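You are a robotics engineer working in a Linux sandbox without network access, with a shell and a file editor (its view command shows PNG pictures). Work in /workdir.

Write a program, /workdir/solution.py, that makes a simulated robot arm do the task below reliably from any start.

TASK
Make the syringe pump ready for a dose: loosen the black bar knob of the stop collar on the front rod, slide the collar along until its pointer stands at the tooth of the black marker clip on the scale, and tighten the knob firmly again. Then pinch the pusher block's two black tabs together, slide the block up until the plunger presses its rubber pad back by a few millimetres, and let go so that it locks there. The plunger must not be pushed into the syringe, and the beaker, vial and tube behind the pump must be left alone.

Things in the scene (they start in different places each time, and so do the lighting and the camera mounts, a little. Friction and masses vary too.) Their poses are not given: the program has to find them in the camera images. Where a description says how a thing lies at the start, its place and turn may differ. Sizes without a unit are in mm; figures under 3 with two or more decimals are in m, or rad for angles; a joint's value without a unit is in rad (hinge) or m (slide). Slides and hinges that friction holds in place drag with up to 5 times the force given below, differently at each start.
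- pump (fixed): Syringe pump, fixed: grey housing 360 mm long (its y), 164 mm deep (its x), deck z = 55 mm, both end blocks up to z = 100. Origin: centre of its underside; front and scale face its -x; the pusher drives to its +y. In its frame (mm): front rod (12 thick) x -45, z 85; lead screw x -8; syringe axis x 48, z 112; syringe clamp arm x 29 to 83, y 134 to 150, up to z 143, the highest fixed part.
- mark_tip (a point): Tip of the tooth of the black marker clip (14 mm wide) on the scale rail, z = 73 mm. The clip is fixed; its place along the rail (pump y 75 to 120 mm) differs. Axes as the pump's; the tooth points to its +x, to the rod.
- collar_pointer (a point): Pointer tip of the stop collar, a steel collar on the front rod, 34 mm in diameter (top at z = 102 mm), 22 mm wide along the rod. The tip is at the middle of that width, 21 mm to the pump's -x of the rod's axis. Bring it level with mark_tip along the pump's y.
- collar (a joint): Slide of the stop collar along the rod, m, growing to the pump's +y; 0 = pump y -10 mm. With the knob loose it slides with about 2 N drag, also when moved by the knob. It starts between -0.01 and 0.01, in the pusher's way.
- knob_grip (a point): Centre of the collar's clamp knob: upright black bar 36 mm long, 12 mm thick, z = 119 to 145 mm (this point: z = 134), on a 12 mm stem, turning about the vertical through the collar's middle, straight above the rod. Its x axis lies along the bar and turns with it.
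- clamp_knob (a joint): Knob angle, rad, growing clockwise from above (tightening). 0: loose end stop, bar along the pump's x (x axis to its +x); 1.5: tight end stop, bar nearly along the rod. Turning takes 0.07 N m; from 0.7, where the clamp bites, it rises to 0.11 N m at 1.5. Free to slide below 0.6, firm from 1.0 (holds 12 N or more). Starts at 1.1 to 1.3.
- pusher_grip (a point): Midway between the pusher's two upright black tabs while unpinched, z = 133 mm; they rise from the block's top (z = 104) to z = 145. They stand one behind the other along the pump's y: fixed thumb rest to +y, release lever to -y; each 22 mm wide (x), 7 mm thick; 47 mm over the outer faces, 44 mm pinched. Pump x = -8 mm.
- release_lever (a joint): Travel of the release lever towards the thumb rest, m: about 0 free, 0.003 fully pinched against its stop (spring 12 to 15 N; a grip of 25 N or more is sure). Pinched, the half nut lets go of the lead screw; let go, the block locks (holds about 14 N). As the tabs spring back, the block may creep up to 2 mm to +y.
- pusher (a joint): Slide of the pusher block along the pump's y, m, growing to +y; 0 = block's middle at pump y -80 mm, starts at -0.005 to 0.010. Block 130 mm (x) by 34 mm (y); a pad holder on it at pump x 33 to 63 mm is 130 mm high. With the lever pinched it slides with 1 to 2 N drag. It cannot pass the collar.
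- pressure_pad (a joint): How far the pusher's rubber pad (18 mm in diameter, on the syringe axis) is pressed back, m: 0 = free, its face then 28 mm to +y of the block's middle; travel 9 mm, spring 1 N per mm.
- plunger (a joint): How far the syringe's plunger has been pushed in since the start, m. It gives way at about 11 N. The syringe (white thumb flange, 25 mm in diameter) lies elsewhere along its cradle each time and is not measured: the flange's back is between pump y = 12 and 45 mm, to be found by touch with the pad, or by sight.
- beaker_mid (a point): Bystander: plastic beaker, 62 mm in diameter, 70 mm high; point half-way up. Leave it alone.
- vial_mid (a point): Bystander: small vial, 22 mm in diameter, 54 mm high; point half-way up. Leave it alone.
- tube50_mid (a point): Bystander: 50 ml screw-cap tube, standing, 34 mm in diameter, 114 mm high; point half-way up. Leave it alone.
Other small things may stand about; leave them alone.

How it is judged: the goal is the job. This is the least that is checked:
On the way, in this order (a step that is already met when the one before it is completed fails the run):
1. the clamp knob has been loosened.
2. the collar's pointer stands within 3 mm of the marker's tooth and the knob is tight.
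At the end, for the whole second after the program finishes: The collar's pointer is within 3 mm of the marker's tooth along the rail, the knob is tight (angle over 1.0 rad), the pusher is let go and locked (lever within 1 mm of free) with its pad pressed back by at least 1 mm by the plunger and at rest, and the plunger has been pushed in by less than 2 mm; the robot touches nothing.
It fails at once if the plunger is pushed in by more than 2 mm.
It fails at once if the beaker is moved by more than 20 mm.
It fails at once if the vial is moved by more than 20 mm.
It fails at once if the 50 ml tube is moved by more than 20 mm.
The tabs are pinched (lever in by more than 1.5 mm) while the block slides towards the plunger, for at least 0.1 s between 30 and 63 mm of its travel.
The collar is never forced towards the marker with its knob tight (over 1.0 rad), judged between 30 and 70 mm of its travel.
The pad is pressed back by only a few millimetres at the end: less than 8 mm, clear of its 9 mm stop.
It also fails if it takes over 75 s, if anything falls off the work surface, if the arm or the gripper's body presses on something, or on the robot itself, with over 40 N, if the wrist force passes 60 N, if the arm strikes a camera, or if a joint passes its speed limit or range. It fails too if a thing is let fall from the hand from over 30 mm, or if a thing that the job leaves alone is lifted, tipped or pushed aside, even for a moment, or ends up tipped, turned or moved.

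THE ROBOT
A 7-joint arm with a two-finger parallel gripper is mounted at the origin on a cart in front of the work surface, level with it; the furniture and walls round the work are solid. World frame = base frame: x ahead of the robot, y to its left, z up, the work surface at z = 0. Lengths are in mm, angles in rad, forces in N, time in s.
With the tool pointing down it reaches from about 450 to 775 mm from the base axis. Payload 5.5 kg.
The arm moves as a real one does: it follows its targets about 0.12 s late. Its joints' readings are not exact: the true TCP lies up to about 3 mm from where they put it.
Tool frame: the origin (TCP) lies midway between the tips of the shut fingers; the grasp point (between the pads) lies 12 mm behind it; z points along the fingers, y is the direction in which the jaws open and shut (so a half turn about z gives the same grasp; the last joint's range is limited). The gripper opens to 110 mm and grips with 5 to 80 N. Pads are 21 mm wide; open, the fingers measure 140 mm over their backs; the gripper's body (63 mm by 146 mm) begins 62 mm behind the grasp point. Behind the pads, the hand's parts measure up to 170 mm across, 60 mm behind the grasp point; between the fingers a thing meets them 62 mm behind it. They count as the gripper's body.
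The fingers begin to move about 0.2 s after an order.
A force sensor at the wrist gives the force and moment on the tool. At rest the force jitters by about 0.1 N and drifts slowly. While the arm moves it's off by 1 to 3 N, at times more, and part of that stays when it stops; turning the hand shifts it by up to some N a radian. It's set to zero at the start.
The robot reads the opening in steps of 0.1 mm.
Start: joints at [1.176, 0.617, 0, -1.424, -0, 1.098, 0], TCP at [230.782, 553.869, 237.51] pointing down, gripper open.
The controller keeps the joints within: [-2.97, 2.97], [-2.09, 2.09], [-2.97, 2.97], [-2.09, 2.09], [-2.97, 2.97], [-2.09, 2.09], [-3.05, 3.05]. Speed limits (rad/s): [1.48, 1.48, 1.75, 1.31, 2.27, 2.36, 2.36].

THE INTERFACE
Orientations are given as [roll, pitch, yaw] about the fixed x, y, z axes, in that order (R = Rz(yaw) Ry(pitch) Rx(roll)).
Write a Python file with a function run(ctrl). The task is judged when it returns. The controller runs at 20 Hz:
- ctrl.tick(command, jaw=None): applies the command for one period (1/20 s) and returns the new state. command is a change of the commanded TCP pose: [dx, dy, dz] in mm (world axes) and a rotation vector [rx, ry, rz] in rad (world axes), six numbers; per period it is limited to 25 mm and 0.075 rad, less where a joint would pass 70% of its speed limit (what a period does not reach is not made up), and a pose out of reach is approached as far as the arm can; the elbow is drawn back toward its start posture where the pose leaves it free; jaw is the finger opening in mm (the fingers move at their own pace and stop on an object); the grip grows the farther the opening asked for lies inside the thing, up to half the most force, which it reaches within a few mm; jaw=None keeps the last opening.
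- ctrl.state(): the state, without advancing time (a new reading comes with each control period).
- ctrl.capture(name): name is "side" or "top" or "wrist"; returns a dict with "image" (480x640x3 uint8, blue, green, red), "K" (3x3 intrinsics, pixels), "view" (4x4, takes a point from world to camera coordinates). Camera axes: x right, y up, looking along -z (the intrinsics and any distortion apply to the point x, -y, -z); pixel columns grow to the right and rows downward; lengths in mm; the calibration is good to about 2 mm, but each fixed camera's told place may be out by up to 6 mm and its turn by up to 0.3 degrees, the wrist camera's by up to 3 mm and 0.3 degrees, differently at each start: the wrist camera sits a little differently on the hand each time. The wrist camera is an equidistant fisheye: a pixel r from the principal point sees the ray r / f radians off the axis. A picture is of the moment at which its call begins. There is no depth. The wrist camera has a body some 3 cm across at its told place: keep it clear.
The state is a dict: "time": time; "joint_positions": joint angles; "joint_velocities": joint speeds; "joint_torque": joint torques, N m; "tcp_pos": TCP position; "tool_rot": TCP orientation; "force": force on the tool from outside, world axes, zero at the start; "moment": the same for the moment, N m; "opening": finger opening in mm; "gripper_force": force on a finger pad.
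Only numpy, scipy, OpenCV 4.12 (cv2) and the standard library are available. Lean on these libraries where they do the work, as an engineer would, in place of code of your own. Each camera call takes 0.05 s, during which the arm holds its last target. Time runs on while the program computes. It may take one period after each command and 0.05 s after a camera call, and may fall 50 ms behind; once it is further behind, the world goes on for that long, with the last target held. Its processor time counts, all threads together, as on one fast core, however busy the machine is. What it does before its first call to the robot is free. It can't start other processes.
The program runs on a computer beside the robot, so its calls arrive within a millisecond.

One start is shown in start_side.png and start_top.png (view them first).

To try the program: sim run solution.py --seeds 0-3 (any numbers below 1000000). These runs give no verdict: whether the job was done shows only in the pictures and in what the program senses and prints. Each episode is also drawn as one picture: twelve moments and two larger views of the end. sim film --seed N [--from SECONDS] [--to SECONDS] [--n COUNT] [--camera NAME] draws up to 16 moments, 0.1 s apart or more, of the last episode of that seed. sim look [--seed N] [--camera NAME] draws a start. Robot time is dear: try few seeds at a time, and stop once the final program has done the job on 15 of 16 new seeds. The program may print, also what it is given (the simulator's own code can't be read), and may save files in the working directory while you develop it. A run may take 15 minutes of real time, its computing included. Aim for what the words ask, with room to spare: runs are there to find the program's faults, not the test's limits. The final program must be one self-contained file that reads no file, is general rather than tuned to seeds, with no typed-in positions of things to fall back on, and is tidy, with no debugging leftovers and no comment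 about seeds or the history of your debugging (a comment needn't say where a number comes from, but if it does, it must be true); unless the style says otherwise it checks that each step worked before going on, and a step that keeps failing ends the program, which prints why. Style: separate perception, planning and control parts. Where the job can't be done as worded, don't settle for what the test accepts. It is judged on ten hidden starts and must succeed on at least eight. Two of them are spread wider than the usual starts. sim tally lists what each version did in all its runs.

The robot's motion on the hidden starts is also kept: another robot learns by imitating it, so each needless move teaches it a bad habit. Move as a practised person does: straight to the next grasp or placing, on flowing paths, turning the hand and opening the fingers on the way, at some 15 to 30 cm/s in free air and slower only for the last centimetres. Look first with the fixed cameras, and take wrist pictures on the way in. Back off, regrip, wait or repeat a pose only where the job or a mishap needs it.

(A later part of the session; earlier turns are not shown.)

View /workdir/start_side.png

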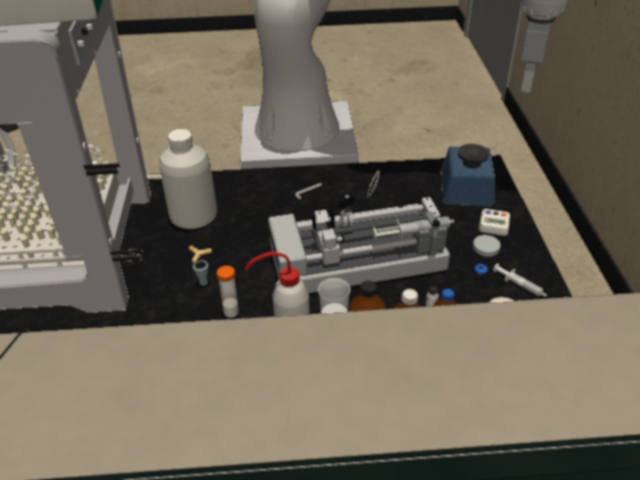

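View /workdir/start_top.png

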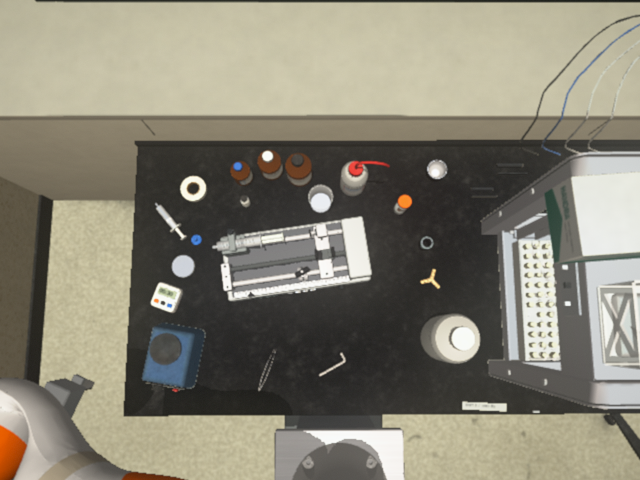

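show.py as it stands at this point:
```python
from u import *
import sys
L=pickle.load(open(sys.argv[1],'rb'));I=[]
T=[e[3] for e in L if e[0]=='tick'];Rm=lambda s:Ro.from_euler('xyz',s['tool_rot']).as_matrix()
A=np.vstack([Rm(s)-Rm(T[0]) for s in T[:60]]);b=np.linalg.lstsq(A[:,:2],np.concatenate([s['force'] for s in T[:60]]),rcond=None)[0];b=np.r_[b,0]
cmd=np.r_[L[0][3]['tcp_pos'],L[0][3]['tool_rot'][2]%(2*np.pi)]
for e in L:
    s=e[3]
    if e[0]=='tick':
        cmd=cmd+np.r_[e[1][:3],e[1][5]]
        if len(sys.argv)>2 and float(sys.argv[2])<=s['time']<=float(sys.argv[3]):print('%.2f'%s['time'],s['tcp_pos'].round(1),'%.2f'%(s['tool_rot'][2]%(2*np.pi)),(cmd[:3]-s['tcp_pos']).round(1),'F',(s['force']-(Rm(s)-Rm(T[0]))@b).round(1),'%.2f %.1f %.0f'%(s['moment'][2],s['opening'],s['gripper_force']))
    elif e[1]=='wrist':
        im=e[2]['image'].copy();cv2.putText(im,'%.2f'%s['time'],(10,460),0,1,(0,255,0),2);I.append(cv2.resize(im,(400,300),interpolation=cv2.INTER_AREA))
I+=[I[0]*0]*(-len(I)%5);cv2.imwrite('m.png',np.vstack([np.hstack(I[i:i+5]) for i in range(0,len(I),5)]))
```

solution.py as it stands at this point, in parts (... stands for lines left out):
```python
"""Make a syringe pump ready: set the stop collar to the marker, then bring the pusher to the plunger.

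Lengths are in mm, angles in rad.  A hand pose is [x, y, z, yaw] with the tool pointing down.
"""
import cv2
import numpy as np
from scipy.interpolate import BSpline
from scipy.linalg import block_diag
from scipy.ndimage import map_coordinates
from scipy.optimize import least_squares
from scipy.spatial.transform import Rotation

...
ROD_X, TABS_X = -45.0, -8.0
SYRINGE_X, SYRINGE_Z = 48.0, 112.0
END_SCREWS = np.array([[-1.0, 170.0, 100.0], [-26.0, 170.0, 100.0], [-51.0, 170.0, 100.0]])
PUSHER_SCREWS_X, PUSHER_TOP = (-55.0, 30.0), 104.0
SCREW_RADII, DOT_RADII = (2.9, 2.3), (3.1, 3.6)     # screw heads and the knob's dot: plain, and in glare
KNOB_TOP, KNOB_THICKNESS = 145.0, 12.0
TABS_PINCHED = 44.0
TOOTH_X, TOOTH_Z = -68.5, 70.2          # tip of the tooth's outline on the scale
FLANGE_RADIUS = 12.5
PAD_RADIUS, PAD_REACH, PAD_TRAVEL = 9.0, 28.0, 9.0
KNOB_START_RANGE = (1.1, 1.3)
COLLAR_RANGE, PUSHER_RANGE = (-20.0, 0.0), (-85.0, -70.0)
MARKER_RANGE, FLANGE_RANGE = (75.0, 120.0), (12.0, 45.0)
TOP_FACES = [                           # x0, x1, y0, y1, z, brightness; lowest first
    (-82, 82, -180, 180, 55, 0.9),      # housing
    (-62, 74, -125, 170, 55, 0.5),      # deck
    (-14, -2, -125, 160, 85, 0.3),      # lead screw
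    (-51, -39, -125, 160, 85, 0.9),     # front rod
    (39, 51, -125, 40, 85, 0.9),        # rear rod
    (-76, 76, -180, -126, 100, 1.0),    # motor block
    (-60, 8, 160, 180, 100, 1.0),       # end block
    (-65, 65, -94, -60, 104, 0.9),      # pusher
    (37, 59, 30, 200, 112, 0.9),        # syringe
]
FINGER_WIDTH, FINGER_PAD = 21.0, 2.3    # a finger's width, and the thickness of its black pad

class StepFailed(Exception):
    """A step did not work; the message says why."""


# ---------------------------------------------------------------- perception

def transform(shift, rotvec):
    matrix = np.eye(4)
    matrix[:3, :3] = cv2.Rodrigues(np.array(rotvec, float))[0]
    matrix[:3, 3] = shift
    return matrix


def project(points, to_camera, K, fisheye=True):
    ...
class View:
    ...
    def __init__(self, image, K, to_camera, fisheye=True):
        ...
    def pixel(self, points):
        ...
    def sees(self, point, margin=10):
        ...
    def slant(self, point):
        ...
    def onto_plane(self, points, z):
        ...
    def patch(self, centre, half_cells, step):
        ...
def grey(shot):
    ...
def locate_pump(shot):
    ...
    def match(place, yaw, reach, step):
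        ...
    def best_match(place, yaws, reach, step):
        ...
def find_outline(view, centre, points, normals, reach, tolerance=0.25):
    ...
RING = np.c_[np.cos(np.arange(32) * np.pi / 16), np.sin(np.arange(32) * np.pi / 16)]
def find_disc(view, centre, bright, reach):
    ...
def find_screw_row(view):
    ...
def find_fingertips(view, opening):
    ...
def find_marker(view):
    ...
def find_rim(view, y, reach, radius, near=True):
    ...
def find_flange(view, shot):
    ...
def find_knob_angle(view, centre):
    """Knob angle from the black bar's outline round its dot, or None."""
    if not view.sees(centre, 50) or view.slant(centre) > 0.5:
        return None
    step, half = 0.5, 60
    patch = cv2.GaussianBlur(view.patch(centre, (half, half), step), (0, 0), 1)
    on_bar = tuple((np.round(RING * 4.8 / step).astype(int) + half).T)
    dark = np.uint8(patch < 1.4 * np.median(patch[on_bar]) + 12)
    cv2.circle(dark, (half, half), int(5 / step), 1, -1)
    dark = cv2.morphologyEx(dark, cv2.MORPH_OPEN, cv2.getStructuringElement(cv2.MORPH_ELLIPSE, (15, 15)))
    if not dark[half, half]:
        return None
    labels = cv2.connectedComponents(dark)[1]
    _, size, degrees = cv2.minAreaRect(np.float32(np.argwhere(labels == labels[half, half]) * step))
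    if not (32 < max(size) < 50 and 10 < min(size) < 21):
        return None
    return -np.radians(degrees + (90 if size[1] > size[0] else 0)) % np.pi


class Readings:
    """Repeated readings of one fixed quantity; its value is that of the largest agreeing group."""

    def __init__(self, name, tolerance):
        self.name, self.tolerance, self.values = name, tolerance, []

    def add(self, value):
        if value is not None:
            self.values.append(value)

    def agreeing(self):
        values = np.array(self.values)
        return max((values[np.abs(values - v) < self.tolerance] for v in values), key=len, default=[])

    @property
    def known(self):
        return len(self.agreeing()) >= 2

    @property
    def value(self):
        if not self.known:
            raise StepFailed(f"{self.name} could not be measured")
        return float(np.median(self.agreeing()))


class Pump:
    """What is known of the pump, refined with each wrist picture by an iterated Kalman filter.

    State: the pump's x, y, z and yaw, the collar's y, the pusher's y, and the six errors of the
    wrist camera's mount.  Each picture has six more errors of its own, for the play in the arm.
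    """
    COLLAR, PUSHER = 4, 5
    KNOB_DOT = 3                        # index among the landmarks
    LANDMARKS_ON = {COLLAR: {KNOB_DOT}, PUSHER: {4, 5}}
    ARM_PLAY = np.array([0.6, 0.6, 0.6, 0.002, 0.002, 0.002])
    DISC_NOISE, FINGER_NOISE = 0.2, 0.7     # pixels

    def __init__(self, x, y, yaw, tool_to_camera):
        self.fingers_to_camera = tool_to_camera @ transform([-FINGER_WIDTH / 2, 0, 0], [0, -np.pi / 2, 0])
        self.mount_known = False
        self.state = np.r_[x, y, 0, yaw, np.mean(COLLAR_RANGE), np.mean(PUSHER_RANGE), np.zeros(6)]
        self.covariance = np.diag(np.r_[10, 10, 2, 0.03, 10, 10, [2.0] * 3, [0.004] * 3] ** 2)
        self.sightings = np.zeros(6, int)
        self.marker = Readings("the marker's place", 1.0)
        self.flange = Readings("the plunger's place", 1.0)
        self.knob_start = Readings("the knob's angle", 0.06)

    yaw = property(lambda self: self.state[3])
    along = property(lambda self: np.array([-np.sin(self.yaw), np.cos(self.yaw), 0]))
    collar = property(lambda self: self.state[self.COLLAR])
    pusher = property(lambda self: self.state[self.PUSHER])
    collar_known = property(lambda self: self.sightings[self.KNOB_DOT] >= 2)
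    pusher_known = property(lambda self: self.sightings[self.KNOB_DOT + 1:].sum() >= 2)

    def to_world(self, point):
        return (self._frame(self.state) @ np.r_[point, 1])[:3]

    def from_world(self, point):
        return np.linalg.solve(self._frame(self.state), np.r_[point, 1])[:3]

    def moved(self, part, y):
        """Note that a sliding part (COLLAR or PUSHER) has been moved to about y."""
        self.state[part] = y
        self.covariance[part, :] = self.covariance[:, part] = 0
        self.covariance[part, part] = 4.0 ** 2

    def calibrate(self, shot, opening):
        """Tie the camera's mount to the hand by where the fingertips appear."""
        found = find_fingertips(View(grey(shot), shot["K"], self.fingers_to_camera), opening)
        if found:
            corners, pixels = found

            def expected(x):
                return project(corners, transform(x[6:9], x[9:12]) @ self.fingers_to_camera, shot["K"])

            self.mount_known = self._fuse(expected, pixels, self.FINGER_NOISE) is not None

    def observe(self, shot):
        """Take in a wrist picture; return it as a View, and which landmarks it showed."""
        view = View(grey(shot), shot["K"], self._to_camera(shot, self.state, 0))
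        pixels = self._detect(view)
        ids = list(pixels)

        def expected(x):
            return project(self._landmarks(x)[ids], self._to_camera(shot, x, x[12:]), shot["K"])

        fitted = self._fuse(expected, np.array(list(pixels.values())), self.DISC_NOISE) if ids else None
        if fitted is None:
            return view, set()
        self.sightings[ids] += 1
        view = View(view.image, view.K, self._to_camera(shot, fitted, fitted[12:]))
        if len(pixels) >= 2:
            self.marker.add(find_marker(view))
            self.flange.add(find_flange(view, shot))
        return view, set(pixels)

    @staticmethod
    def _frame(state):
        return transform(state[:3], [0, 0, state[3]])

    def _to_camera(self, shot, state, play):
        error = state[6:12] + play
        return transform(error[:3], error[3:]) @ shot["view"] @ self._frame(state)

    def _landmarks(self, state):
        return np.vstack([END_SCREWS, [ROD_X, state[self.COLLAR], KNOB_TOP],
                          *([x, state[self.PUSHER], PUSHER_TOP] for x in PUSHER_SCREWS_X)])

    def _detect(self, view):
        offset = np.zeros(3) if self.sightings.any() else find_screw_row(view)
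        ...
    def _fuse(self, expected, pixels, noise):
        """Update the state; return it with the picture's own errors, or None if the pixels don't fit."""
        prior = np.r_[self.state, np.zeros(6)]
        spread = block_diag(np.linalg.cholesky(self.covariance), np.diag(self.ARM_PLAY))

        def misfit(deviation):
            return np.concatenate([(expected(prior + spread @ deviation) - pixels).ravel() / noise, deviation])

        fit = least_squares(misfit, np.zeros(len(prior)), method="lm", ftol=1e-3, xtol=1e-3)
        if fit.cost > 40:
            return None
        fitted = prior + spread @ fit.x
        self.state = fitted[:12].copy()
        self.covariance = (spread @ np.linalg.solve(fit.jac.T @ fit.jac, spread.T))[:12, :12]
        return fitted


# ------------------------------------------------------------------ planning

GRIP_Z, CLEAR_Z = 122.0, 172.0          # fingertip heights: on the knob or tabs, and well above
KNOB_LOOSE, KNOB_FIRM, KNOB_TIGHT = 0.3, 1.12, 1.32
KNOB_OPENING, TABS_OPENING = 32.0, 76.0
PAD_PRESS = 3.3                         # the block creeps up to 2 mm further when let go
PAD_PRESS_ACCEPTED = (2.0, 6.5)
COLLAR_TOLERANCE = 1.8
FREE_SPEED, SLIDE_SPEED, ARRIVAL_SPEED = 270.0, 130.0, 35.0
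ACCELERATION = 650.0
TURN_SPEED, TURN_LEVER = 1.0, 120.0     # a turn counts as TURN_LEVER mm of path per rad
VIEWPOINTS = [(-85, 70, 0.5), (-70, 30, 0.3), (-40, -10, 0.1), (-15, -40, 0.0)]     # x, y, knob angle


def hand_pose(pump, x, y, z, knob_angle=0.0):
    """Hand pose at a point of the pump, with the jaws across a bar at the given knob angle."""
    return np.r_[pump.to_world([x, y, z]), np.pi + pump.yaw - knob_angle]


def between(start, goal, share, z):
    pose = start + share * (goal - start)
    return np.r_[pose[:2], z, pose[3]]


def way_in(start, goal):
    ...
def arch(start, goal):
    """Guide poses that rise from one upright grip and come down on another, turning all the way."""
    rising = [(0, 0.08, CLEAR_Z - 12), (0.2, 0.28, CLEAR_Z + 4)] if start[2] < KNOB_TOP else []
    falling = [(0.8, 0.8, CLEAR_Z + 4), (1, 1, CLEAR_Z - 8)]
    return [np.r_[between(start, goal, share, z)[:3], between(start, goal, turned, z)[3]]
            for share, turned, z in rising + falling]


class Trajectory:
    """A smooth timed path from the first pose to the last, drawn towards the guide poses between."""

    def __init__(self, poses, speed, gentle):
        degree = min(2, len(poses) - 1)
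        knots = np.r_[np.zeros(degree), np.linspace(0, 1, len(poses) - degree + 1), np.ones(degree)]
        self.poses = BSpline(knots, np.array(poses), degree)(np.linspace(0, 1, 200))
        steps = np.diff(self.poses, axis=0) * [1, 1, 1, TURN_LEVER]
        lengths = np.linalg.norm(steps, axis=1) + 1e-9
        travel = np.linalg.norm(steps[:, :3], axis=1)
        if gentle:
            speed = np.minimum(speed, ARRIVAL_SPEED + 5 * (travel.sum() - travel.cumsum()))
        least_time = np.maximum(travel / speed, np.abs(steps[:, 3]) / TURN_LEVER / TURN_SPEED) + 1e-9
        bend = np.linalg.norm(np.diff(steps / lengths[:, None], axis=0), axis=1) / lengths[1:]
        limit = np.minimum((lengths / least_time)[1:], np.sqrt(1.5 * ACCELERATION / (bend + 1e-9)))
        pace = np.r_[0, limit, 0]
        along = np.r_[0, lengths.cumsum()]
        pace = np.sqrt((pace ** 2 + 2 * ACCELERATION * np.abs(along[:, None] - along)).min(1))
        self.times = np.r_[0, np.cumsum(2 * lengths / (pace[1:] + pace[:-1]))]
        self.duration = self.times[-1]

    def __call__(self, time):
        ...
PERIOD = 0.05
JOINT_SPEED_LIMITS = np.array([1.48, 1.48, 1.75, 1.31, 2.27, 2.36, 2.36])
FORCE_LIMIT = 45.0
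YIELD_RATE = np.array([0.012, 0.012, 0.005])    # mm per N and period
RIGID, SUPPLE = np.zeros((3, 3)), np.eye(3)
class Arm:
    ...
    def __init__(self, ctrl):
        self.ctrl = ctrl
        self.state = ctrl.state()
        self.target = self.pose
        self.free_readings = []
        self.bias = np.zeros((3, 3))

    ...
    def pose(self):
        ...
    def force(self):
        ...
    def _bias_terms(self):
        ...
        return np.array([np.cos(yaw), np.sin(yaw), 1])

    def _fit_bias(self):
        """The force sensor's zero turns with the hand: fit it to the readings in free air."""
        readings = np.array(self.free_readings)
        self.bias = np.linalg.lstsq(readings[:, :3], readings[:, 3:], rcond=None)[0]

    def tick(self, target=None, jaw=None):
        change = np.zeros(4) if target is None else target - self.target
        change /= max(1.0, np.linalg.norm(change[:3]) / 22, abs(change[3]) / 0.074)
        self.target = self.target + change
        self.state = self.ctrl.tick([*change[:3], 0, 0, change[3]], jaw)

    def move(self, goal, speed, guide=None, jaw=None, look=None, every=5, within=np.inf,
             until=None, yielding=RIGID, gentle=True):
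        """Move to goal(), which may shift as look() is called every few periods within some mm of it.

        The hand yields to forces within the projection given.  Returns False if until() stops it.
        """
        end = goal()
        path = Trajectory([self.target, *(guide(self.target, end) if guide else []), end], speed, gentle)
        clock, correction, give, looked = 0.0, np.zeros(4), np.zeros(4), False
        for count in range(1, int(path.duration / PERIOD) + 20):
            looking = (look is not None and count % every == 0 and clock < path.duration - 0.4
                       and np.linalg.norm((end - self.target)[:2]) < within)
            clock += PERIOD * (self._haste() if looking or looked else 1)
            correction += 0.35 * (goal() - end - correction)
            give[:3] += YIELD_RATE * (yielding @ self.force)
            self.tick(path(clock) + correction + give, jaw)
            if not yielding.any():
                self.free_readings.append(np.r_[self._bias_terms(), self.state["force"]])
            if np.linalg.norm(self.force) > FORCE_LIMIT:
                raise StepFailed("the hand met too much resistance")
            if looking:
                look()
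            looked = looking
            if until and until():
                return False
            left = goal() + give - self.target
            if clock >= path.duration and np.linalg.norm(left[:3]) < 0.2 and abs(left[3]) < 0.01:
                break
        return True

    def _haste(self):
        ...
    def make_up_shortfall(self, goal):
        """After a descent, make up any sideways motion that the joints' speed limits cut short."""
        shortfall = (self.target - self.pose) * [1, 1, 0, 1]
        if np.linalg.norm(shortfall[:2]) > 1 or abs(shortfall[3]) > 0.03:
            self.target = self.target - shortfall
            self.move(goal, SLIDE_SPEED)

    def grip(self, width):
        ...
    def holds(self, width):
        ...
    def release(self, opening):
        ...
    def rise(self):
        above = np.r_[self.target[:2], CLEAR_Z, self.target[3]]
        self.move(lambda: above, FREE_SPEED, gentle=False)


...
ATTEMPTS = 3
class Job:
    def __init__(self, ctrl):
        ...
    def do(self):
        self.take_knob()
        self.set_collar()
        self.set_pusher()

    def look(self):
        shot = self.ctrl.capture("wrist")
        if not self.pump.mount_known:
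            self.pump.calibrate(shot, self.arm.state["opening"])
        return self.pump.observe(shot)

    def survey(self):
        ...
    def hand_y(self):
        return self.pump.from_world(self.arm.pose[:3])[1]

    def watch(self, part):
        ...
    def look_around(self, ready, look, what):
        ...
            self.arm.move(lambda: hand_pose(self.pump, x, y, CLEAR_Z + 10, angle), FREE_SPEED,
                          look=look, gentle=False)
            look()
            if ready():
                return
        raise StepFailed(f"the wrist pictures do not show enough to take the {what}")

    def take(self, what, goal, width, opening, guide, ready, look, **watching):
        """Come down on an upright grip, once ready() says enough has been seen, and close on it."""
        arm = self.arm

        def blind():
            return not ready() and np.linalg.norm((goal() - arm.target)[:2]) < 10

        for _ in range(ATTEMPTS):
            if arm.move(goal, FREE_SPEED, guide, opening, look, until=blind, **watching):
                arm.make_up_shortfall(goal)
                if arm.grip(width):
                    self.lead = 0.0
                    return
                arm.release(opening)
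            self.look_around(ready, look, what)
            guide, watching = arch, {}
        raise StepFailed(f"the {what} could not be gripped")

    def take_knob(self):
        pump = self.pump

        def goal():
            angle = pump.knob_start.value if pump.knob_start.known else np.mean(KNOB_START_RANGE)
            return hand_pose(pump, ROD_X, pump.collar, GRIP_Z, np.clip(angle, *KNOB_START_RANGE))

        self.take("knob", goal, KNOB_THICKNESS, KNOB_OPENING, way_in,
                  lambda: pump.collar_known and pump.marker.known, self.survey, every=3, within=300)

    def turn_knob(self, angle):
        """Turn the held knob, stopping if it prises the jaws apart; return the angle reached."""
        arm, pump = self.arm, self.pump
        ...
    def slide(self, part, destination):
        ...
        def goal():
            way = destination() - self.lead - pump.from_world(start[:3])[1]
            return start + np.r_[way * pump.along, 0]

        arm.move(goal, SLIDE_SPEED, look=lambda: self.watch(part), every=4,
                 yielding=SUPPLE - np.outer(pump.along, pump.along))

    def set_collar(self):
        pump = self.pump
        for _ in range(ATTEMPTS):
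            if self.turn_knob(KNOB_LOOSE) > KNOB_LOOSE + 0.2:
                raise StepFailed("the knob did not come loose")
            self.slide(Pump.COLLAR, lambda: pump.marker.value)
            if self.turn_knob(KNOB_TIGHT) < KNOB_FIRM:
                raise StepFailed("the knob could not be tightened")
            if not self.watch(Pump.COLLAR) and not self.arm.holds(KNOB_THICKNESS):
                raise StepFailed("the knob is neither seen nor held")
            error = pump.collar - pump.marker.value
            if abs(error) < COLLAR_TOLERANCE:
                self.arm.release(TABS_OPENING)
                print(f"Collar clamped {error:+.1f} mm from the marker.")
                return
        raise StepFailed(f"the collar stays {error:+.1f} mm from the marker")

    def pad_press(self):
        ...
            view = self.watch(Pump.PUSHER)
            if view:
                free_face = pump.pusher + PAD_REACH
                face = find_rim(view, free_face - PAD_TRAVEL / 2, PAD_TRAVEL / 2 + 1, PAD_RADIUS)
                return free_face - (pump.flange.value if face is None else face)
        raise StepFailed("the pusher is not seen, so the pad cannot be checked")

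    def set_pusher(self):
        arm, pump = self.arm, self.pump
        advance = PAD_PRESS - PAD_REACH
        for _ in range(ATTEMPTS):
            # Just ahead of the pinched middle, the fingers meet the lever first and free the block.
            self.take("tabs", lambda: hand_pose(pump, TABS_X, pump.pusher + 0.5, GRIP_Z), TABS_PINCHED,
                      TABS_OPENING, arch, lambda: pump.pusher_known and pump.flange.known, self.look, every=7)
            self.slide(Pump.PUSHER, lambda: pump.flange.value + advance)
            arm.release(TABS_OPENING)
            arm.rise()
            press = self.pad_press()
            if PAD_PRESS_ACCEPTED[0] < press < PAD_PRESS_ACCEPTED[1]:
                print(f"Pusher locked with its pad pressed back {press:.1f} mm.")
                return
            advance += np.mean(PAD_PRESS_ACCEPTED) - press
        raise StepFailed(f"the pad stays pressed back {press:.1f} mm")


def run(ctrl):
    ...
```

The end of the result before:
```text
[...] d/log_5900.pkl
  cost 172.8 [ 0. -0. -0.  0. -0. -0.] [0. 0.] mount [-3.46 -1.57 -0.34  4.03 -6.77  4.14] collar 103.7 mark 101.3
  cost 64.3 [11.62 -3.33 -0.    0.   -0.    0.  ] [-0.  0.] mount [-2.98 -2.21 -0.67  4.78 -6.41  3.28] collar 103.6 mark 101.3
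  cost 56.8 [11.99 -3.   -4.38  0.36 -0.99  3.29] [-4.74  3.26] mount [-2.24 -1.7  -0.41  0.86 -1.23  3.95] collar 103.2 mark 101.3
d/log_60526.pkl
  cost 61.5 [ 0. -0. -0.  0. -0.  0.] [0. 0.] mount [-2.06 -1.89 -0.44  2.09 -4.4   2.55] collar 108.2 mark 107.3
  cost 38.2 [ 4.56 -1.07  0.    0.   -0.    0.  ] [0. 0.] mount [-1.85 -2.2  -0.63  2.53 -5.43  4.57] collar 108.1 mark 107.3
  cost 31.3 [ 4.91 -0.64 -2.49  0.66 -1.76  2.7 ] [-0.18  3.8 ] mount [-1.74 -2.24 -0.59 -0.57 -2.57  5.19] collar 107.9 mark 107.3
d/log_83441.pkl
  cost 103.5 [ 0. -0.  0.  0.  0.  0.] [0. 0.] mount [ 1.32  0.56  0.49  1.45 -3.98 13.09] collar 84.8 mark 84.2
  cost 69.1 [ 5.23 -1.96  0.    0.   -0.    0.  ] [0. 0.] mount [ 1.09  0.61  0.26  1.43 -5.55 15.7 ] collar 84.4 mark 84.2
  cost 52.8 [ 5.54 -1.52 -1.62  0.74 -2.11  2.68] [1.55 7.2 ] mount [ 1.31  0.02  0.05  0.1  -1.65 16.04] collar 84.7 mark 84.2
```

```bash
cd /workdir; cp solution.py v1.py; python3 - <<'E'
s=open('solution.py').read()
def rep(a,b,n=1):
    global s
    assert s.count(a)==n,(a,s.count(a))
    s=s.replace(a,b)
rep('''    State: the pump's x, y, z and yaw, the collar's y, the pusher's y, and the six errors of the
    wrist camera's mount.  Each picture has six more errors of its own, for the play in the arm.
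    """
    COLLAR, PUSHER = 4, 5
''','''    State: the pump's x, y, z and yaw, the collar's y, the pusher's y, the six errors of the wrist
    camera's mount, the pump's apparent tilt, and the delay of a picture (the middle of its exposure).
    Each picture has six more errors of its own, for the play in the arm.
    """
    COLLAR, PUSHER, MOUNT, TILT, DELAY, PLAY = 4, 5, slice(6, 12), slice(12, 14), 14, slice(15, 21)
''')
rep('''np.mean(PUSHER_RANGE), np.zeros(6)]
        self.covariance = np.diag(np.r_[10, 10, 2, 0.03, 10, 10, [2.0] * 3, [0.004] * 3] ** 2)
''','''np.mean(PUSHER_RANGE), np.zeros(8), 0.004]
        doubt = np.r_[10, 10, 2, 0.03, 10, 10, 2, 2, 2, 0.004, 0.004, 0.008, 0.004, 0.004, 0.005]
        self.covariance = np.diag(doubt ** 2)
''')
rep("    collar_known = ","    delay = property(lambda self: self.state[self.DELAY])\n    collar_known = ")
rep('''        return (self._frame(self.state) @ np.r_[point, 1])[:3]''','''        return (transform(self.state[:3], [0, 0, self.yaw]) @ np.r_[point, 1])[:3]''')
rep("np.linalg.solve(self._frame(self.state), ","np.linalg.solve(transform(self.state[:3], [0, 0, self.yaw]), ")
rep("transform(x[6:9], x[9:12]) @ self.fingers_to_camera, shot[\"K\"])","transform(*np.split(x[self.MOUNT], 2)) @ self.fingers_to_camera,\n                               shot[\"K\"])")
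rep("self._to_camera(shot, self.state, 0)","self._to_camera(shot, np.r_[self.state, np.zeros(6)])")
rep("(shot, x, x[12:])","(shot, x)");rep("(shot, fitted, fitted[12:])","(shot, fitted)")
a=s.index("    @staticmethod\n    def _frame");b=s.index("    def _landmarks")
s=s[:a]+'''    def _to_camera(self, shot, x):
        error = x[self.MOUNT] + x[self.PLAY]
        missed = shot["hand_velocity"] * x[self.DELAY]
        motion = transform(missed[:3], [0, 0, missed[3]], about=shot["hand_place"])
        tilt = transform(np.zeros(3), [*x[self.TILT], 0], about=(ROD_X, 0, KNOB_TOP))
        return transform(error[:3], error[3:]) @ shot["view"] @ motion @ transform(x[:3], [0, 0, x[3]]) @ tilt

'''+s[b:]
rep('''def transform(shift, rotvec):
''','''def transform(shift, rotvec, about=(0.0, 0.0, 0.0)):
    """4x4 matrix of a turn about a point followed by a shift."""
''')
rep("matrix[:3, 3] = shift","matrix[:3, 3] = about - matrix[:3, :3] @ about + shift")
rep("fitted[:12].copy()","fitted[:-6].copy()");rep("[:12, :12]","[:-6, :-6]")
rep('"""Take in a wrist picture; return it as a View, and which landmarks it showed."""','"""Take in a wrist picture, with the hand\'s motion; return its View and the landmarks it showed."""')
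rep('''FREE_SPEED, SLIDE_SPEED, ARRIVAL_SPEED = 270.0, 130.0, 35.0
''','')
rep('''TURN_SPEED, TURN_LEVER = 1.0, 120.0     # a turn counts as TURN_LEVER mm of path per rad
''','''TURN_LEVER = 120.0                      # a turn counts as this many mm of path per rad
''')
rep('''     # x, y, knob angle
''','''     # pump x, y, hand's turn

Pace = namedtuple("Pace", "way_left speed turn_speed")      # the speed is a table over the way left
SURVEYING = Pace([0, 23, 270, 330], [35, 150, 150, 280], 1.4)       # slower over the pump, against blur
REACHING = Pace([0, 47], [35, 270], 1.0)
LEAVING = Pace([0], [270], 1.0)
WORKING = Pace([0, 19], [35, 130], 1.2)
''')
rep("import cv2\n","from collections import namedtuple\n\nimport cv2\n")
a=s.index("def between");b=s.index("class Trajectory")
s=s[:a]+'''def between(start, goal, way, turn, z):
    """Pose at height z with the given shares of the way and of the turn from start to goal done."""
    x, y, _, yaw = start + (goal - start) * [way, way, 0, turn]
    return np.array([x, y, z, yaw])


def way_in(start, goal):
    """Guide poses for a sweep that turns the hand early, passes over the pump and curves down to the goal."""
    way = 1 - 220 / max(np.linalg.norm((goal - start)[:2]), 440)
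    return [between(start, goal, *guide) for guide in
            [(way, 0.85, CLEAR_Z + 35), ((1 + way) / 2, 0.93, CLEAR_Z + 25), (1, 1, CLEAR_Z + 12), (1, 1, KNOB_TOP)]]


def arch(start, goal):
    """Guide poses that rise from one upright grip and come down on another, turning all the way."""
    rising = [(0, 0.08, CLEAR_Z - 12), (0.2, 0.28, CLEAR_Z + 4)] if start[2] < KNOB_TOP else []
    falling = [(0.8, 0.8, CLEAR_Z + 4), (1, 1, CLEAR_Z - 8)]
    return [between(start, goal, *guide) for guide in rising + falling]


'''+s[b:]
rep("poses, speed, gentle):","poses, pace):")
rep('''        if gentle:
            speed = np.minimum(speed, ARRIVAL_SPEED + 5 * (travel.sum() - travel.cumsum()))
''','''        speed = np.interp(travel.sum() - travel.cumsum(), pace.way_left, pace.speed)
''')
rep("/ TURN_SPEED)","/ pace.turn_speed)")
rep("        pace = np.r_[0, limit, 0]\n","")
rep("pace = np.sqrt((pace ** 2","rate = np.sqrt((np.r_[0, limit, 0] ** 2");rep("(pace[1:] + pace[:-1])","(rate[1:] + rate[:-1])")
rep("goal, speed, guide=None","goal, pace, guide=None");rep(", gentle=True","");rep("end], speed, gentle)","end], pace)")
rep("FREE_SPEED, gentle=False","LEAVING");rep("FREE_SPEED,\n                          look=look, gentle=False","LEAVING, look=look")
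rep("SLIDE_SPEED","WORKING",3)
rep("opening, guide, ready","opening, pace, guide, ready");rep("goal, FREE_SPEED, guide","goal, pace, guide")
rep("guide, watching = arch, {}","pace, guide, watching = REACHING, arch, {}")
rep("KNOB_OPENING, way_in","KNOB_OPENING, SURVEYING, way_in")
rep("TABS_OPENING, arch, lambda: pump.pusher_known and pump.flange.known, self.look","TABS_OPENING, REACHING, arch, lambda: pump.pusher_known and pump.flange.known,\n                      self.look")
rep("path.duration - 0.4","path.duration - 0.25")
rep("        self.free_readings = []\n","        self.velocity = np.zeros(4)\n        self.free_readings = []\n")
rep('''    def tick(self''','''    def read(self, state):
        before, elapsed = self.pose, state["time"] - self.state["time"]
        self.state = state
        if elapsed > PERIOD / 2:
            self.velocity = (self.pose - before) / elapsed

    def tick(self''')
rep("self.state = self.ctrl.tick([*change[:3], 0, 0, change[3]], jaw)","self.read(self.ctrl.tick([*change[:3], 0, 0, change[3]], jaw))")
rep('''        shot = self.ctrl.capture("wrist")
''','''        self.arm.read(self.ctrl.state())
        shot = dict(self.ctrl.capture("wrist"), hand_place=self.arm.pose[:3], hand_velocity=self.arm.velocity)
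''')
rep('''        return self.pump.from_world(self.arm.pose[:3])[1]''','''        """Pump y of the hand at the moment that a picture taken now shows."""
        return self.pump.from_world((self.arm.pose - self.arm.velocity * self.pump.delay)[:3])[1]''')
rep("within=300","within=260")
open('solution.py','w').write(s)
t=open('tail.txt').read().replace("p=j.pump;print(p.state,","p=j.pump;print('END collar err %.1f'%(p.collar-p.marker.value),p.state,");open('tail.txt','w').write(t)
E
cat solution.py tail.txt > dev.py; cat >> dev.py <<'E'
_l=Job.look
def _look(j):
    r=_l(j);p=j.pump;print('%.2f'%j.arm.state['time'],r[1],'hand %.1f collar %.1f pusher %.1f delay %.1f'%(j.hand_y(),p.collar,p.pusher,p.delay*1e3),len(p.marker.values),len(p.flange.values),p.mount_known);return r
Job.look=_look
E
sim run dev.py --seeds 100,105
```

```text
seed 100: ran (13.65 s)
  peaks (forces smoothed over 0.04 s; joint_speed as a share of its limit): {'wrist_N': 9.69, 'joint_speed': 0.51}
  printed:
    1.90 set() hand 188.6 collar -10.0 pusher -77.5 delay 4.0 0 0 True
    2.10 {0, 1, 2} hand 157.5 collar -10.0 pusher -77.5 delay 3.3 1 0 True
    2.30 {0, 1, 2} hand 135.3 collar -10.0 pusher -77.5 delay 2.7 2 0 True
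    2.50 {0, 1, 2} hand 116.3 collar -10.0 pusher -77.5 delay 3.7 3 0 True
    2.70 {0, 1, 2, 3} hand 95.0 collar -8.3 pusher -77.5 delay 3.3 4 0 True
    2.90 {0, 1, 2, 3} hand 73.1 collar -8.6 pusher -77.5 delay 4.1 5 0 True
    3.10 {0, 1, 2, 3, 4} hand 51.8 collar -8.6 pusher -76.9 delay 2.5 6 0 True
    3.30 {0, 1, 3, 4, 5} hand 29.8 collar -8.6 pusher -76.8 delay 2.1 6 1 True
    3.50 {3, 4, 5} hand 8.2 collar -8.6 pusher -76.7 delay 1.8 6 2 True
    3.70 {3, 4, 5} hand -6.9 collar -8.3 pusher -76.7 delay 5.4 7 3 True
    3.90 {3, 4, 5} hand -8.7 collar -8.1 pusher -76.6 delay 8.1 7 4 True
    5.70 {0, 1, 3, 4, 5} hand -5.5 collar -5.9 pusher -76.6 delay 11.1 8 5 True
    5.95 {0, 1, 3, 4, 5} hand 19.5 collar 19.5 pusher -76.6 delay 11.7 9 6 True
    6.20 {0, 1, 2, 3, 4, 5} hand 50.8 collar 50.9 pusher -76.6 delay 11.9 10 6 True
    7.75 {3} hand 101.6 collar 103.1 pusher -76.6 delay 11.9 10 6 True
    Collar clamped +0.5 mm from the marker.
    8.40 {1, 3} hand 100.5 collar 103.2 pusher -76.6 delay 11.5 11 7 True
    8.80 {2, 3, 4} hand 62.9 collar 103.5 pusher -76.6 delay 12.4 12 8 True
    9.20 {0, 1, 4, 5} hand 7.2 collar 103.5 pusher -76.7 delay 12.9 13 9 True
    9.60 {0, 1, 2, 5} hand -47.3 collar 103.5 pusher -76.8 delay 12.6 14 10 True
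    10.80 {3, 4} hand -73.5 collar 103.5 pusher -74.2 delay 12.6 14 11 True
    11.05 {2, 3, 4} hand -48.6 collar 103.7 pusher -49.3 delay 12.7 14 12 True
    12.30 {0, 1, 2, 3, 4, 5} hand -7.0 collar 103.3 pusher -7.3 delay 13.0 14 13 True
    Pusher locked with its pad pressed back 3.0 mm.
    END collar err 1.2 [569.796  -9.494  -2.262  -0.197 103.333  -7.257  -1.802  -2.194  -0.121   0.006  -0.006   0.007  -0.001   0.003   0.013] [13 14 11 16 13 10] 
    knob [1.518 1.19  1.269] 
    mark [103.1 102.7 102.5 102.6 102.3 102.5 101.2 101.6 101.4 101.6 101.7 101.9 101.4 100.1] 
    flange [21.3 16.4 16.9 17.1 17.6 16.9 18.1 18.  17.9 17.3 17.4 16.3 17.4]
    d/log_5900.pkl
seed 105: ran (13.3 s)
  peaks (forces smoothed over 0.04 s; joint_speed as a share of its limit): {'wrist_N': 8.25, 'joint_speed': 0.52}
  printed:
    1.60 set() hand 241.6 collar -10.0 pusher -77.5 delay 4.0 0 0 True
    1.80 {0, 1, 2} hand 216.6 collar -10.0 pusher -77.5 delay 4.5 1 0 True
    2.00 {0, 1, 2} hand 186.2 collar -10.0 pusher -77.5 delay 4.2 2 0 True
    2.20 {0, 1, 2} hand 155.0 collar -10.0 pusher -77.5 delay 3.8 3 0 True
    2.40 {0, 1, 2} hand 127.1 collar -10.0 pusher -77.5 delay 3.6 4 0 True
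    2.60 {0, 1, 2, 3} hand 100.4 collar -15.5 pusher -77.5 delay 4.1 5 1 True
    2.80 {0, 1, 2, 3, 4} hand 72.5 collar -15.4 pusher -80.2 delay 4.1 6 2 True
    3.00 {0, 1, 3, 4} hand 43.5 collar -15.3 pusher -80.1 delay 4.5 7 3 True
    3.20 {3, 4} hand 16.6 collar -15.3 pusher -80.0 delay 4.6 8 4 True
    3.40 {3, 4} hand -7.1 collar -15.2 pusher -79.9 delay 4.9 9 5 True
    3.60 {3, 4, 5} hand -15.2 collar -15.2 pusher -80.1 delay 7.2 9 6 True
    5.40 {0, 1, 3, 4, 5} hand -12.3 collar -12.5 pusher -80.2 delay 8.2 10 7 True
    5.65 {0, 1, 3, 4, 5} hand 12.9 collar 13.2 pusher -80.3 delay 8.0 11 8 True
    5.90 {0, 1, 2, 3, 4, 5} hand 44.0 collar 44.2 pusher -80.4 delay 8.0 12 9 True
    7.35 {3} hand 83.4 collar 83.9 pusher -80.4 delay 7.9 12 9 True
    Collar clamped -0.4 mm from the marker.
    8.00 {3} hand 82.2 collar 83.8 pusher -80.4 delay 7.9 12 9 True
    8.40 {3, 4, 5} hand 46.0 collar 83.6 pusher -80.3 delay 6.9 13 10 True
    8.80 {0, 4, 5} hand -4.9 collar 83.6 pusher -80.3 delay 6.4 14 11 True
    9.20 {0, 1, 2, 4, 5} hand -54.3 collar 83.5 pusher -80.4 delay 5.8 15 12 True
    10.40 {3, 4} hand -77.0 collar 83.6 pusher -77.8 delay 5.6 15 13 True
    10.65 {2, 4} hand -51.4 collar 83.6 pusher -51.9 delay 5.5 15 14 True
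    11.95 {0, 1, 2, 3, 4, 5} hand -2.7 collar 83.6 pusher -3.7 delay 5.6 15 15 True
    Pusher locked with its pad pressed back 3.1 mm.
    END collar err -0.7 [486.193  46.367  -1.947   0.005  83.569  -3.716   1.081   0.16    1.02    0.005  -0.004   0.016   0.002   0.006   0.006] [13 12 10 14 14  8] 
    knob [1.156 1.141 1.153 1.134] 
    mark [83.6 84.3 84.3 84.3 84.6 84.7 84.4 84.3 84.4 84.1 84.  84.4 83.8 84.1 83.9] 
    flange [21.7 21.7 21.4 21.3 21.3 21.3 21.7 21.8 22.  21.5 21.7 22.  21.1 21.6 20.9]
    d/log_83441.pkl
seed 100 drawn, picture: /workdir/pics/film_23_100.png
seed 105 drawn, picture: /workdir/pics/film_23_105.png
2 run
```

```bash
cd /workdir; python3 - <<'E'
s=open('solution.py').read()
def rep(a,b,n=1):
    global s
    assert s.count(a)==n,(a,s.count(a))
    s=s.replace(a,b)
a=s.index("class Readings");b=s.index("class Pump")
s=s[:a]+'''class Readings:
    """Repeated readings of one fixed quantity; its value is the weighted mean of those that agree."""

    def __init__(self, name, tolerance):
        self.name, self.tolerance, self.values, self.weights = name, tolerance, [], []
        self.agreeing = np.zeros(0, bool)

    def add(self, value, weight=1.0):
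        if value is None:
            return
        self.values.append(value)
        self.weights.append(weight)
        gaps = np.abs(np.subtract.outer(self.values, self.values))
        self.agreeing = gaps[np.minimum(gaps, self.tolerance).sum(1).argmin()] < self.tolerance

    @property
    def known(self):
        return self.agreeing.sum() >= 2

    @property
    def value(self):
        if not self.known:
            raise StepFailed(f"{self.name} could not be measured")
        return np.average(self.values, weights=self.agreeing * self.weights)


'''+s[b:]
rep('''            self.marker.add(find_marker(view))
            self.flange.add(find_flange(view, shot))
''','''            sharpness = 1 / (1 + np.sum((shot["hand_velocity"] / self.BLURRING_SPEED) ** 2))
            self.marker.add(find_marker(view), sharpness)
            self.flange.add(find_flange(view, shot), sharpness)
''')
rep("    DISC_NOISE,","    BLURRING_SPEED = np.array([35.0, 35.0, 35.0, 0.25])\n    DISC_NOISE,")
rep('place", 1.0)','place", 1.5)',2)
rep("count % every == 0","count % every == 2")
rep("            looking = (look is","            # The first picture comes early, while the hand is still almost at rest.\n            looking = (look is")
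rep('''    return [between(start, goal, *guide) for guide in
            [(way, 0.85, CLEAR_Z + 35), ((1 + way) / 2, 0.93, CLEAR_Z + 25), (1, 1, CLEAR_Z + 12), (1, 1, KNOB_TOP)]]
''','''    passing = [(way, 0.85, CLEAR_Z + 35), ((1 + way) / 2, 0.93, CLEAR_Z + 25)]
    falling = [(1, 1, CLEAR_Z + 12), (1, 1, KNOB_TOP)]
    return [between(start, goal, *guide) for guide in passing + falling]
''')
rep('''        self.set_pusher()
''','''        press = self.set_pusher()
        error = self.pump.collar - self.pump.marker.value
        if abs(error) > COLLAR_LIMIT:
            raise StepFailed(f"the last pictures show the collar {error:+.1f} mm from the marker")
        print(f"Pump ready: collar {error:+.1f} mm from the marker, pad pressed back {press:.1f} mm.")
''')
rep('''                print(f"Collar clamped {error:+.1f} mm from the marker.")\n''','')
rep('''                print(f"Pusher locked with its pad pressed back {press:.1f} mm.")\n                return\n''','                return press\n')
rep("    def set_pusher(self):\n",'    def set_pusher(self):\n        """Pinch the tabs, slide up to the plunger and let go; return how far the pad is pressed back."""\n')
rep("    def set_collar(self):\n",'    def set_collar(self):\n        """Loosen the held knob, slide the collar to the marker, tighten the knob and let go."""\n')
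rep("COLLAR_TOLERANCE = 1.8","COLLAR_TOLERANCE, COLLAR_LIMIT = 1.8, 3.0       # set it again beyond the first; the job allows the second")
open('solution.py','w').write(s)
E
python3 -m pyflakes solution.py; cat solution.py tail.txt > dev.py; sim run dev.py --seeds 100,2 | grep -v drawn; python3 show.py d/log_5900.pkl 0 4.3 | awk 'NR%3==0' | cut -c1-60
```

```text
seed 100: ran (13.6 s)
  peaks (forces smoothed over 0.04 s; joint_speed as a share of its limit): {'wrist_N': 6.99, 'joint_speed': 0.51}
  printed:
    Pump ready: collar +0.4 mm from the marker, pad pressed back 3.0 mm.
    END collar err 0.4 [569.664  -9.43   -2.081  -0.198 102.118  -7.383  -1.554  -2.547  -0.024   0.008  -0.004   0.008  -0.002   0.006   0.013] [14 14 11 19 14 12] 
    knob [1.21  1.249] 
    mark [102.5 102.3 102.7 102.5 102.1 102.3 101.6 101.4 101.4 101.4 101.3 100.9] 
    flange [16.8 15.9 16.2 16.7 17.2 16.5 16.8 17.2 17.9 17.3 17.5 17.4 17.3 16.5 17.3]
    d/log_5900.pkl
seed 2: ran (13.65 s)
  peaks (forces smoothed over 0.04 s; joint_speed as a share of its limit): {'wrist_N': 6.54, 'joint_speed': 0.52}
  printed:
    Pump ready: collar -0.1 mm from the marker, pad pressed back 3.2 mm.
    END collar err -0.1 [515.093  52.724  -2.268  -0.179 107.435   9.244  -1.231  -2.102  -0.521   0.004  -0.006   0.01    0.002   0.002   0.005] [17 16 13 17 16 12] 
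    knob [1.166 1.15  1.153 1.19  1.186] 
    mark [107.2 107.4 107.7 107.7 107.7 107.7 107.8 107.6 107.5 107.4 107.5 107.2 107.4 107.2 107.2] 
    flange [33.8 33.6 33.7 33.4 33.1 33.  33.6 33.7 33.8 34.  33.9 34.  33.8 33.9 33.9 33.5 33.7 33.6]
    d/log_60526.pkl
2 run
0.25 [232.2 550.9 237.2] 4.30 [ 3.2 -6.2 -0.5] F [-1.1  1.1 
0.40 [236.6 542.4 236.6] 4.25 [  5.8 -11.3  -0.9] F [-1.1  1
0.55 [245.6 524.9 235.1] 4.15 [ 10.7 -21.1  -1.7] F [-1.2  2
0.70 [260.9 495.2 232.7] 3.98 [ 13.7 -27.3  -2.2] F [-1.9  1
0.85 [279.3 459.5 229.9] 3.77 [ 14.1 -28.3  -2.3] F [ 1.  -0
1.00 [298.2 422.6 226.9] 3.56 [ 14.1 -28.6  -2.3] F [-0.7  0
1.15 [317.1 385.4 223.9] 3.35 [ 14.2 -28.7  -2.3] F [ 0.9 -0
1.30 [336.2 348.2 220.8] 3.15 [ 14.2 -28.7  -2.4] F [ 2.6  0
1.45 [355.2 310.9 217.8] 2.94 [ 14.2 -28.7  -2.4] F [-1.3 -0
1.60 [374.2 273.6 214.7] 2.74 [ 14.2 -28.8  -2.4] F [-2.  -1
1.75 [393.  236.6 211.6] 2.54 [ 13.1 -26.4  -2.2] F [-2.2 -2
1.95 [413.8 195.5 208.2] 2.33 [  8.4 -16.8  -1.5] F [ 2.4 -1
2.15 [427.9 167.7 205.8] 2.19 [  7.2 -14.3  -1.3] F [ 0.7 -1
2.35 [440.8 142.3 203.5] 2.08 [  7.  -11.3  -1.8] F [-1.1 -0
2.55 [453.4 122.2 200.3] 2.01 [  7.4 -12.3  -2.1] F [ 0.   0
2.75 [466.8  99.5 196.7] 1.96 [  7.9 -12.7  -1.9] F [-0.6 -1
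2.95 [480.9  76.7 193.4] 1.91 [  7.5 -13.5  -1.9] F [-1.1 -1
3.15 [494.3  52.3 190.1] 1.87 [  7.1 -13.8  -2. ] F [ 0.6 -1
3.35 [507.1  27.6 186. ] 1.82 [  6.9 -13.6  -3.3] F [ 1.2  0
3.55 [519.2   3.9 178.1] 1.77 [  5.3 -10.7  -8.7] F [ 1.3 -1
3.75 [524.9  -7.9 159.4] 1.75 [  0.2  -0.7 -14.8] F [-0.1 -0
3.95 [525.   -8.5 134.9] 1.73 [-0.1  0.1 -9.3] F [ 0.2  0.1 
4.10 [524.8  -8.4 124.3] 1.72 [-0.1  0.1 -4.5] F [ 0.6 -0.1 
4.25 [524.6  -8.3 120.1] 1.72 [ 0.1  0.  -0.5] F [ 0.1 -0.6
```

```bash
cd /workdir; sed -i 's/\[35, 150, 150, 280\]/[35, 160, 160, 280]/' solution.py; sim run solution.py --seeds 200-207 | grep -v -e drawn -e printed | sed 's/(forces.*limit)//'
```

```text
seed 200: ran (13.4 s)
  peaks : {'wrist_N': 10.23, 'joint_speed': 0.51}
    Pump ready: collar -1.2 mm from the marker, pad pressed back 2.6 mm.
seed 201: ran (13.9 s)
  peaks : {'wrist_N': 9.3, 'joint_speed': 0.51}
    Pump ready: collar -0.7 mm from the marker, pad pressed back 3.2 mm.
seed 202: ran (13.4 s)
  peaks : {'wrist_N': 7.92, 'joint_speed': 0.51}
    Pump ready: collar -0.5 mm from the marker, pad pressed back 3.3 mm.
seed 203: ran (13.5 s)
  peaks : {'wrist_N': 10.34, 'joint_speed': 0.52}
    Pump ready: collar -0.6 mm from the marker, pad pressed back 3.4 mm.
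seed 204: ran (13.4 s)
  peaks : {'wrist_N': 7.35, 'joint_speed': 0.51}
    Pump ready: collar -0.5 mm from the marker, pad pressed back 3.5 mm.
seed 205: ran (13.4 s)
  peaks : {'wrist_N': 8.68, 'joint_speed': 0.51}
    Pump ready: collar -0.6 mm from the marker, pad pressed back 2.6 mm.
seed 206: ran (13.35 s)
  peaks : {'wrist_N': 8.09, 'joint_speed': 0.52}
    Pump ready: collar -1.1 mm from the marker, pad pressed back 3.8 mm.
seed 207: ran (13.55 s)
  peaks : {'wrist_N': 8.99, 'joint_speed': 0.51}
    Pump ready: collar -0.9 mm from the marker, pad pressed back 4.0 mm.
8 run
```

```bash
cd /workdir; sim run solution.py --seeds 208-215 | grep -v -e drawn -e printed | sed 's/(forces.*limit)//'; sim film --seed 200 --from 7.4 --to 8.9 --n 6 --camera wrist; cp $(ls -t pics/*|head -1) m.png; sim tally | tail -15
```

View /workdir/m.png

```text
seed 208: ran (13.55 s)
  peaks : {'wrist_N': 8.12, 'joint_speed': 0.52}
    Pump ready: collar -0.6 mm from the marker, pad pressed back 3.6 mm.
seed 209: ran (13.7 s)
  peaks : {'wrist_N': 7.49, 'joint_speed': 0.54}
    Pump ready: collar +0.0 mm from the marker, pad pressed back 4.1 mm.
seed 210: ran (13.45 s)
  peaks : {'wrist_N': 8.13, 'joint_speed': 0.53}
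    Pump ready: collar +0.1 mm from the marker, pad pressed back 3.7 mm.
seed 211: ran (13.5 s)
  peaks : {'wrist_N': 7.85, 'joint_speed': 0.53}
    Pump ready: collar -1.1 mm from the marker, pad pressed back 4.0 mm.
seed 212: ran (13.5 s)
  peaks : {'wrist_N': 10.08, 'joint_speed': 0.5}
    Pump ready: collar -1.4 mm from the marker, pad pressed back 3.2 mm.
seed 213: ran (13.35 s)
  peaks : {'wrist_N': 9.67, 'joint_speed': 0.52}
    Pump ready: collar -0.7 mm from the marker, pad pressed back 3.8 mm.
seed 214: ran (13.65 s)
  peaks : {'wrist_N': 9.42, 'joint_speed': 0.53}
    Pump ready: collar -1.1 mm from the marker, pad pressed back 3.7 mm.
seed 215: ran (13.3 s)
  peaks : {'wrist_N': 8.05, 'joint_speed': 0.5}
    Pump ready: collar -0.8 mm from the marker, pad pressed back 2.8 mm.
8 run
picture: /workdir/pics/part_0_200.png
version 1, p0.py: 1 runs, on seeds 0; peak wrist force 0 N, highest fall 0 mm, largest shift of a thing to be left alone 2 mm
version 2, p1.py: 1 runs, on seeds 0; peak wrist force 3 N, highest fall 0 mm, largest shift of a thing to be left alone 2 mm
version 3, dev.py: 1 runs, on seeds 0; peak wrist force 24 N, highest fall 0 mm, largest shift of a thing to be left alone 2 mm
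version 4, dev.py: 3 runs, on seeds 1-3; peak wrist force 45 N, highest fall 0 mm, largest shift of a thing to be left alone 1 mm
version 5, dev.py: 4 runs, on seeds 1,4-6; peak wrist force 14 N, highest fall 0 mm, largest shift of a thing to be left alone 2 mm
version 6, dev.py: 1 runs, on seeds 7; peak wrist force 12 N, highest fall 0 mm, largest shift of a thing to be left alone 1 mm
version 7, solution.py: 8 runs, on seeds 100-107; peak wrist force 13 N, highest fall 0 mm, largest shift of a thing to be left alone 1 mm
version 8, dev.py: 2 runs, on seeds 100,105; peak wrist force 10 N, highest fall 0 mm, largest shift of a thing to be left alone 1 mm
version 9, dev.py: 2 runs, on seeds 100,105; peak wrist force 10 N, highest fall 0 mm, largest shift of a thing to be left alone 1 mm
version 10, dev.py: 2 runs, on seeds 2,100; peak wrist force 7 N, highest fall 0 mm, largest shift of a thing to be left alone 1 mm
version 11, solution.py as it stands: 16 runs, on seeds 200-215; peak wrist force 10 N, highest fall 0 mm, largest shift of a thing to be left alone 2 mm
```

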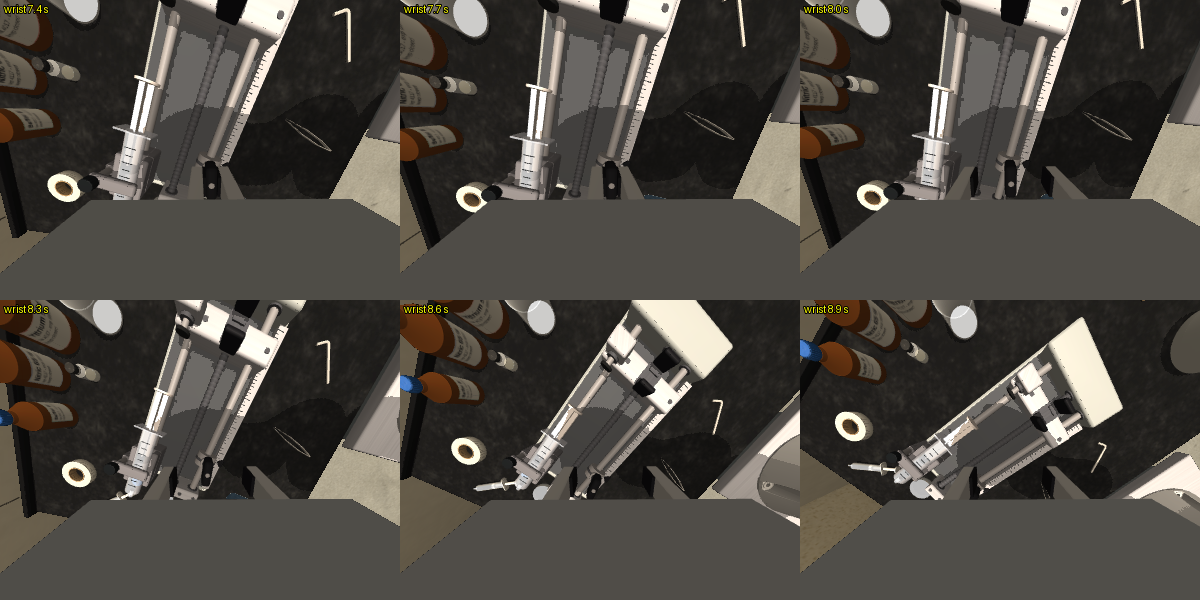

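```bash
cd /workdir; rm -rf d __pycache__ p0.py p1.py u.py ba.py ba2.py ba3.py ba4.py off.py show.py fin.py rep.py rep2.py stress.py v.py v1.py lat.py dev.py tail.txt m.png m2.png; python3 -m pyflakes solution.py; grep -nE "print\(|open\(|seed" solution.py; wc -l solution.py; ls
```

```text
628:        print(f"Pump ready: collar {error:+.1f} mm from the marker, pad pressed back {press:.1f} mm.")
766:        print(f"Stopped: {failure}.")
768 solution.py
pics
solution.py
start_side.png
start_top.png
```

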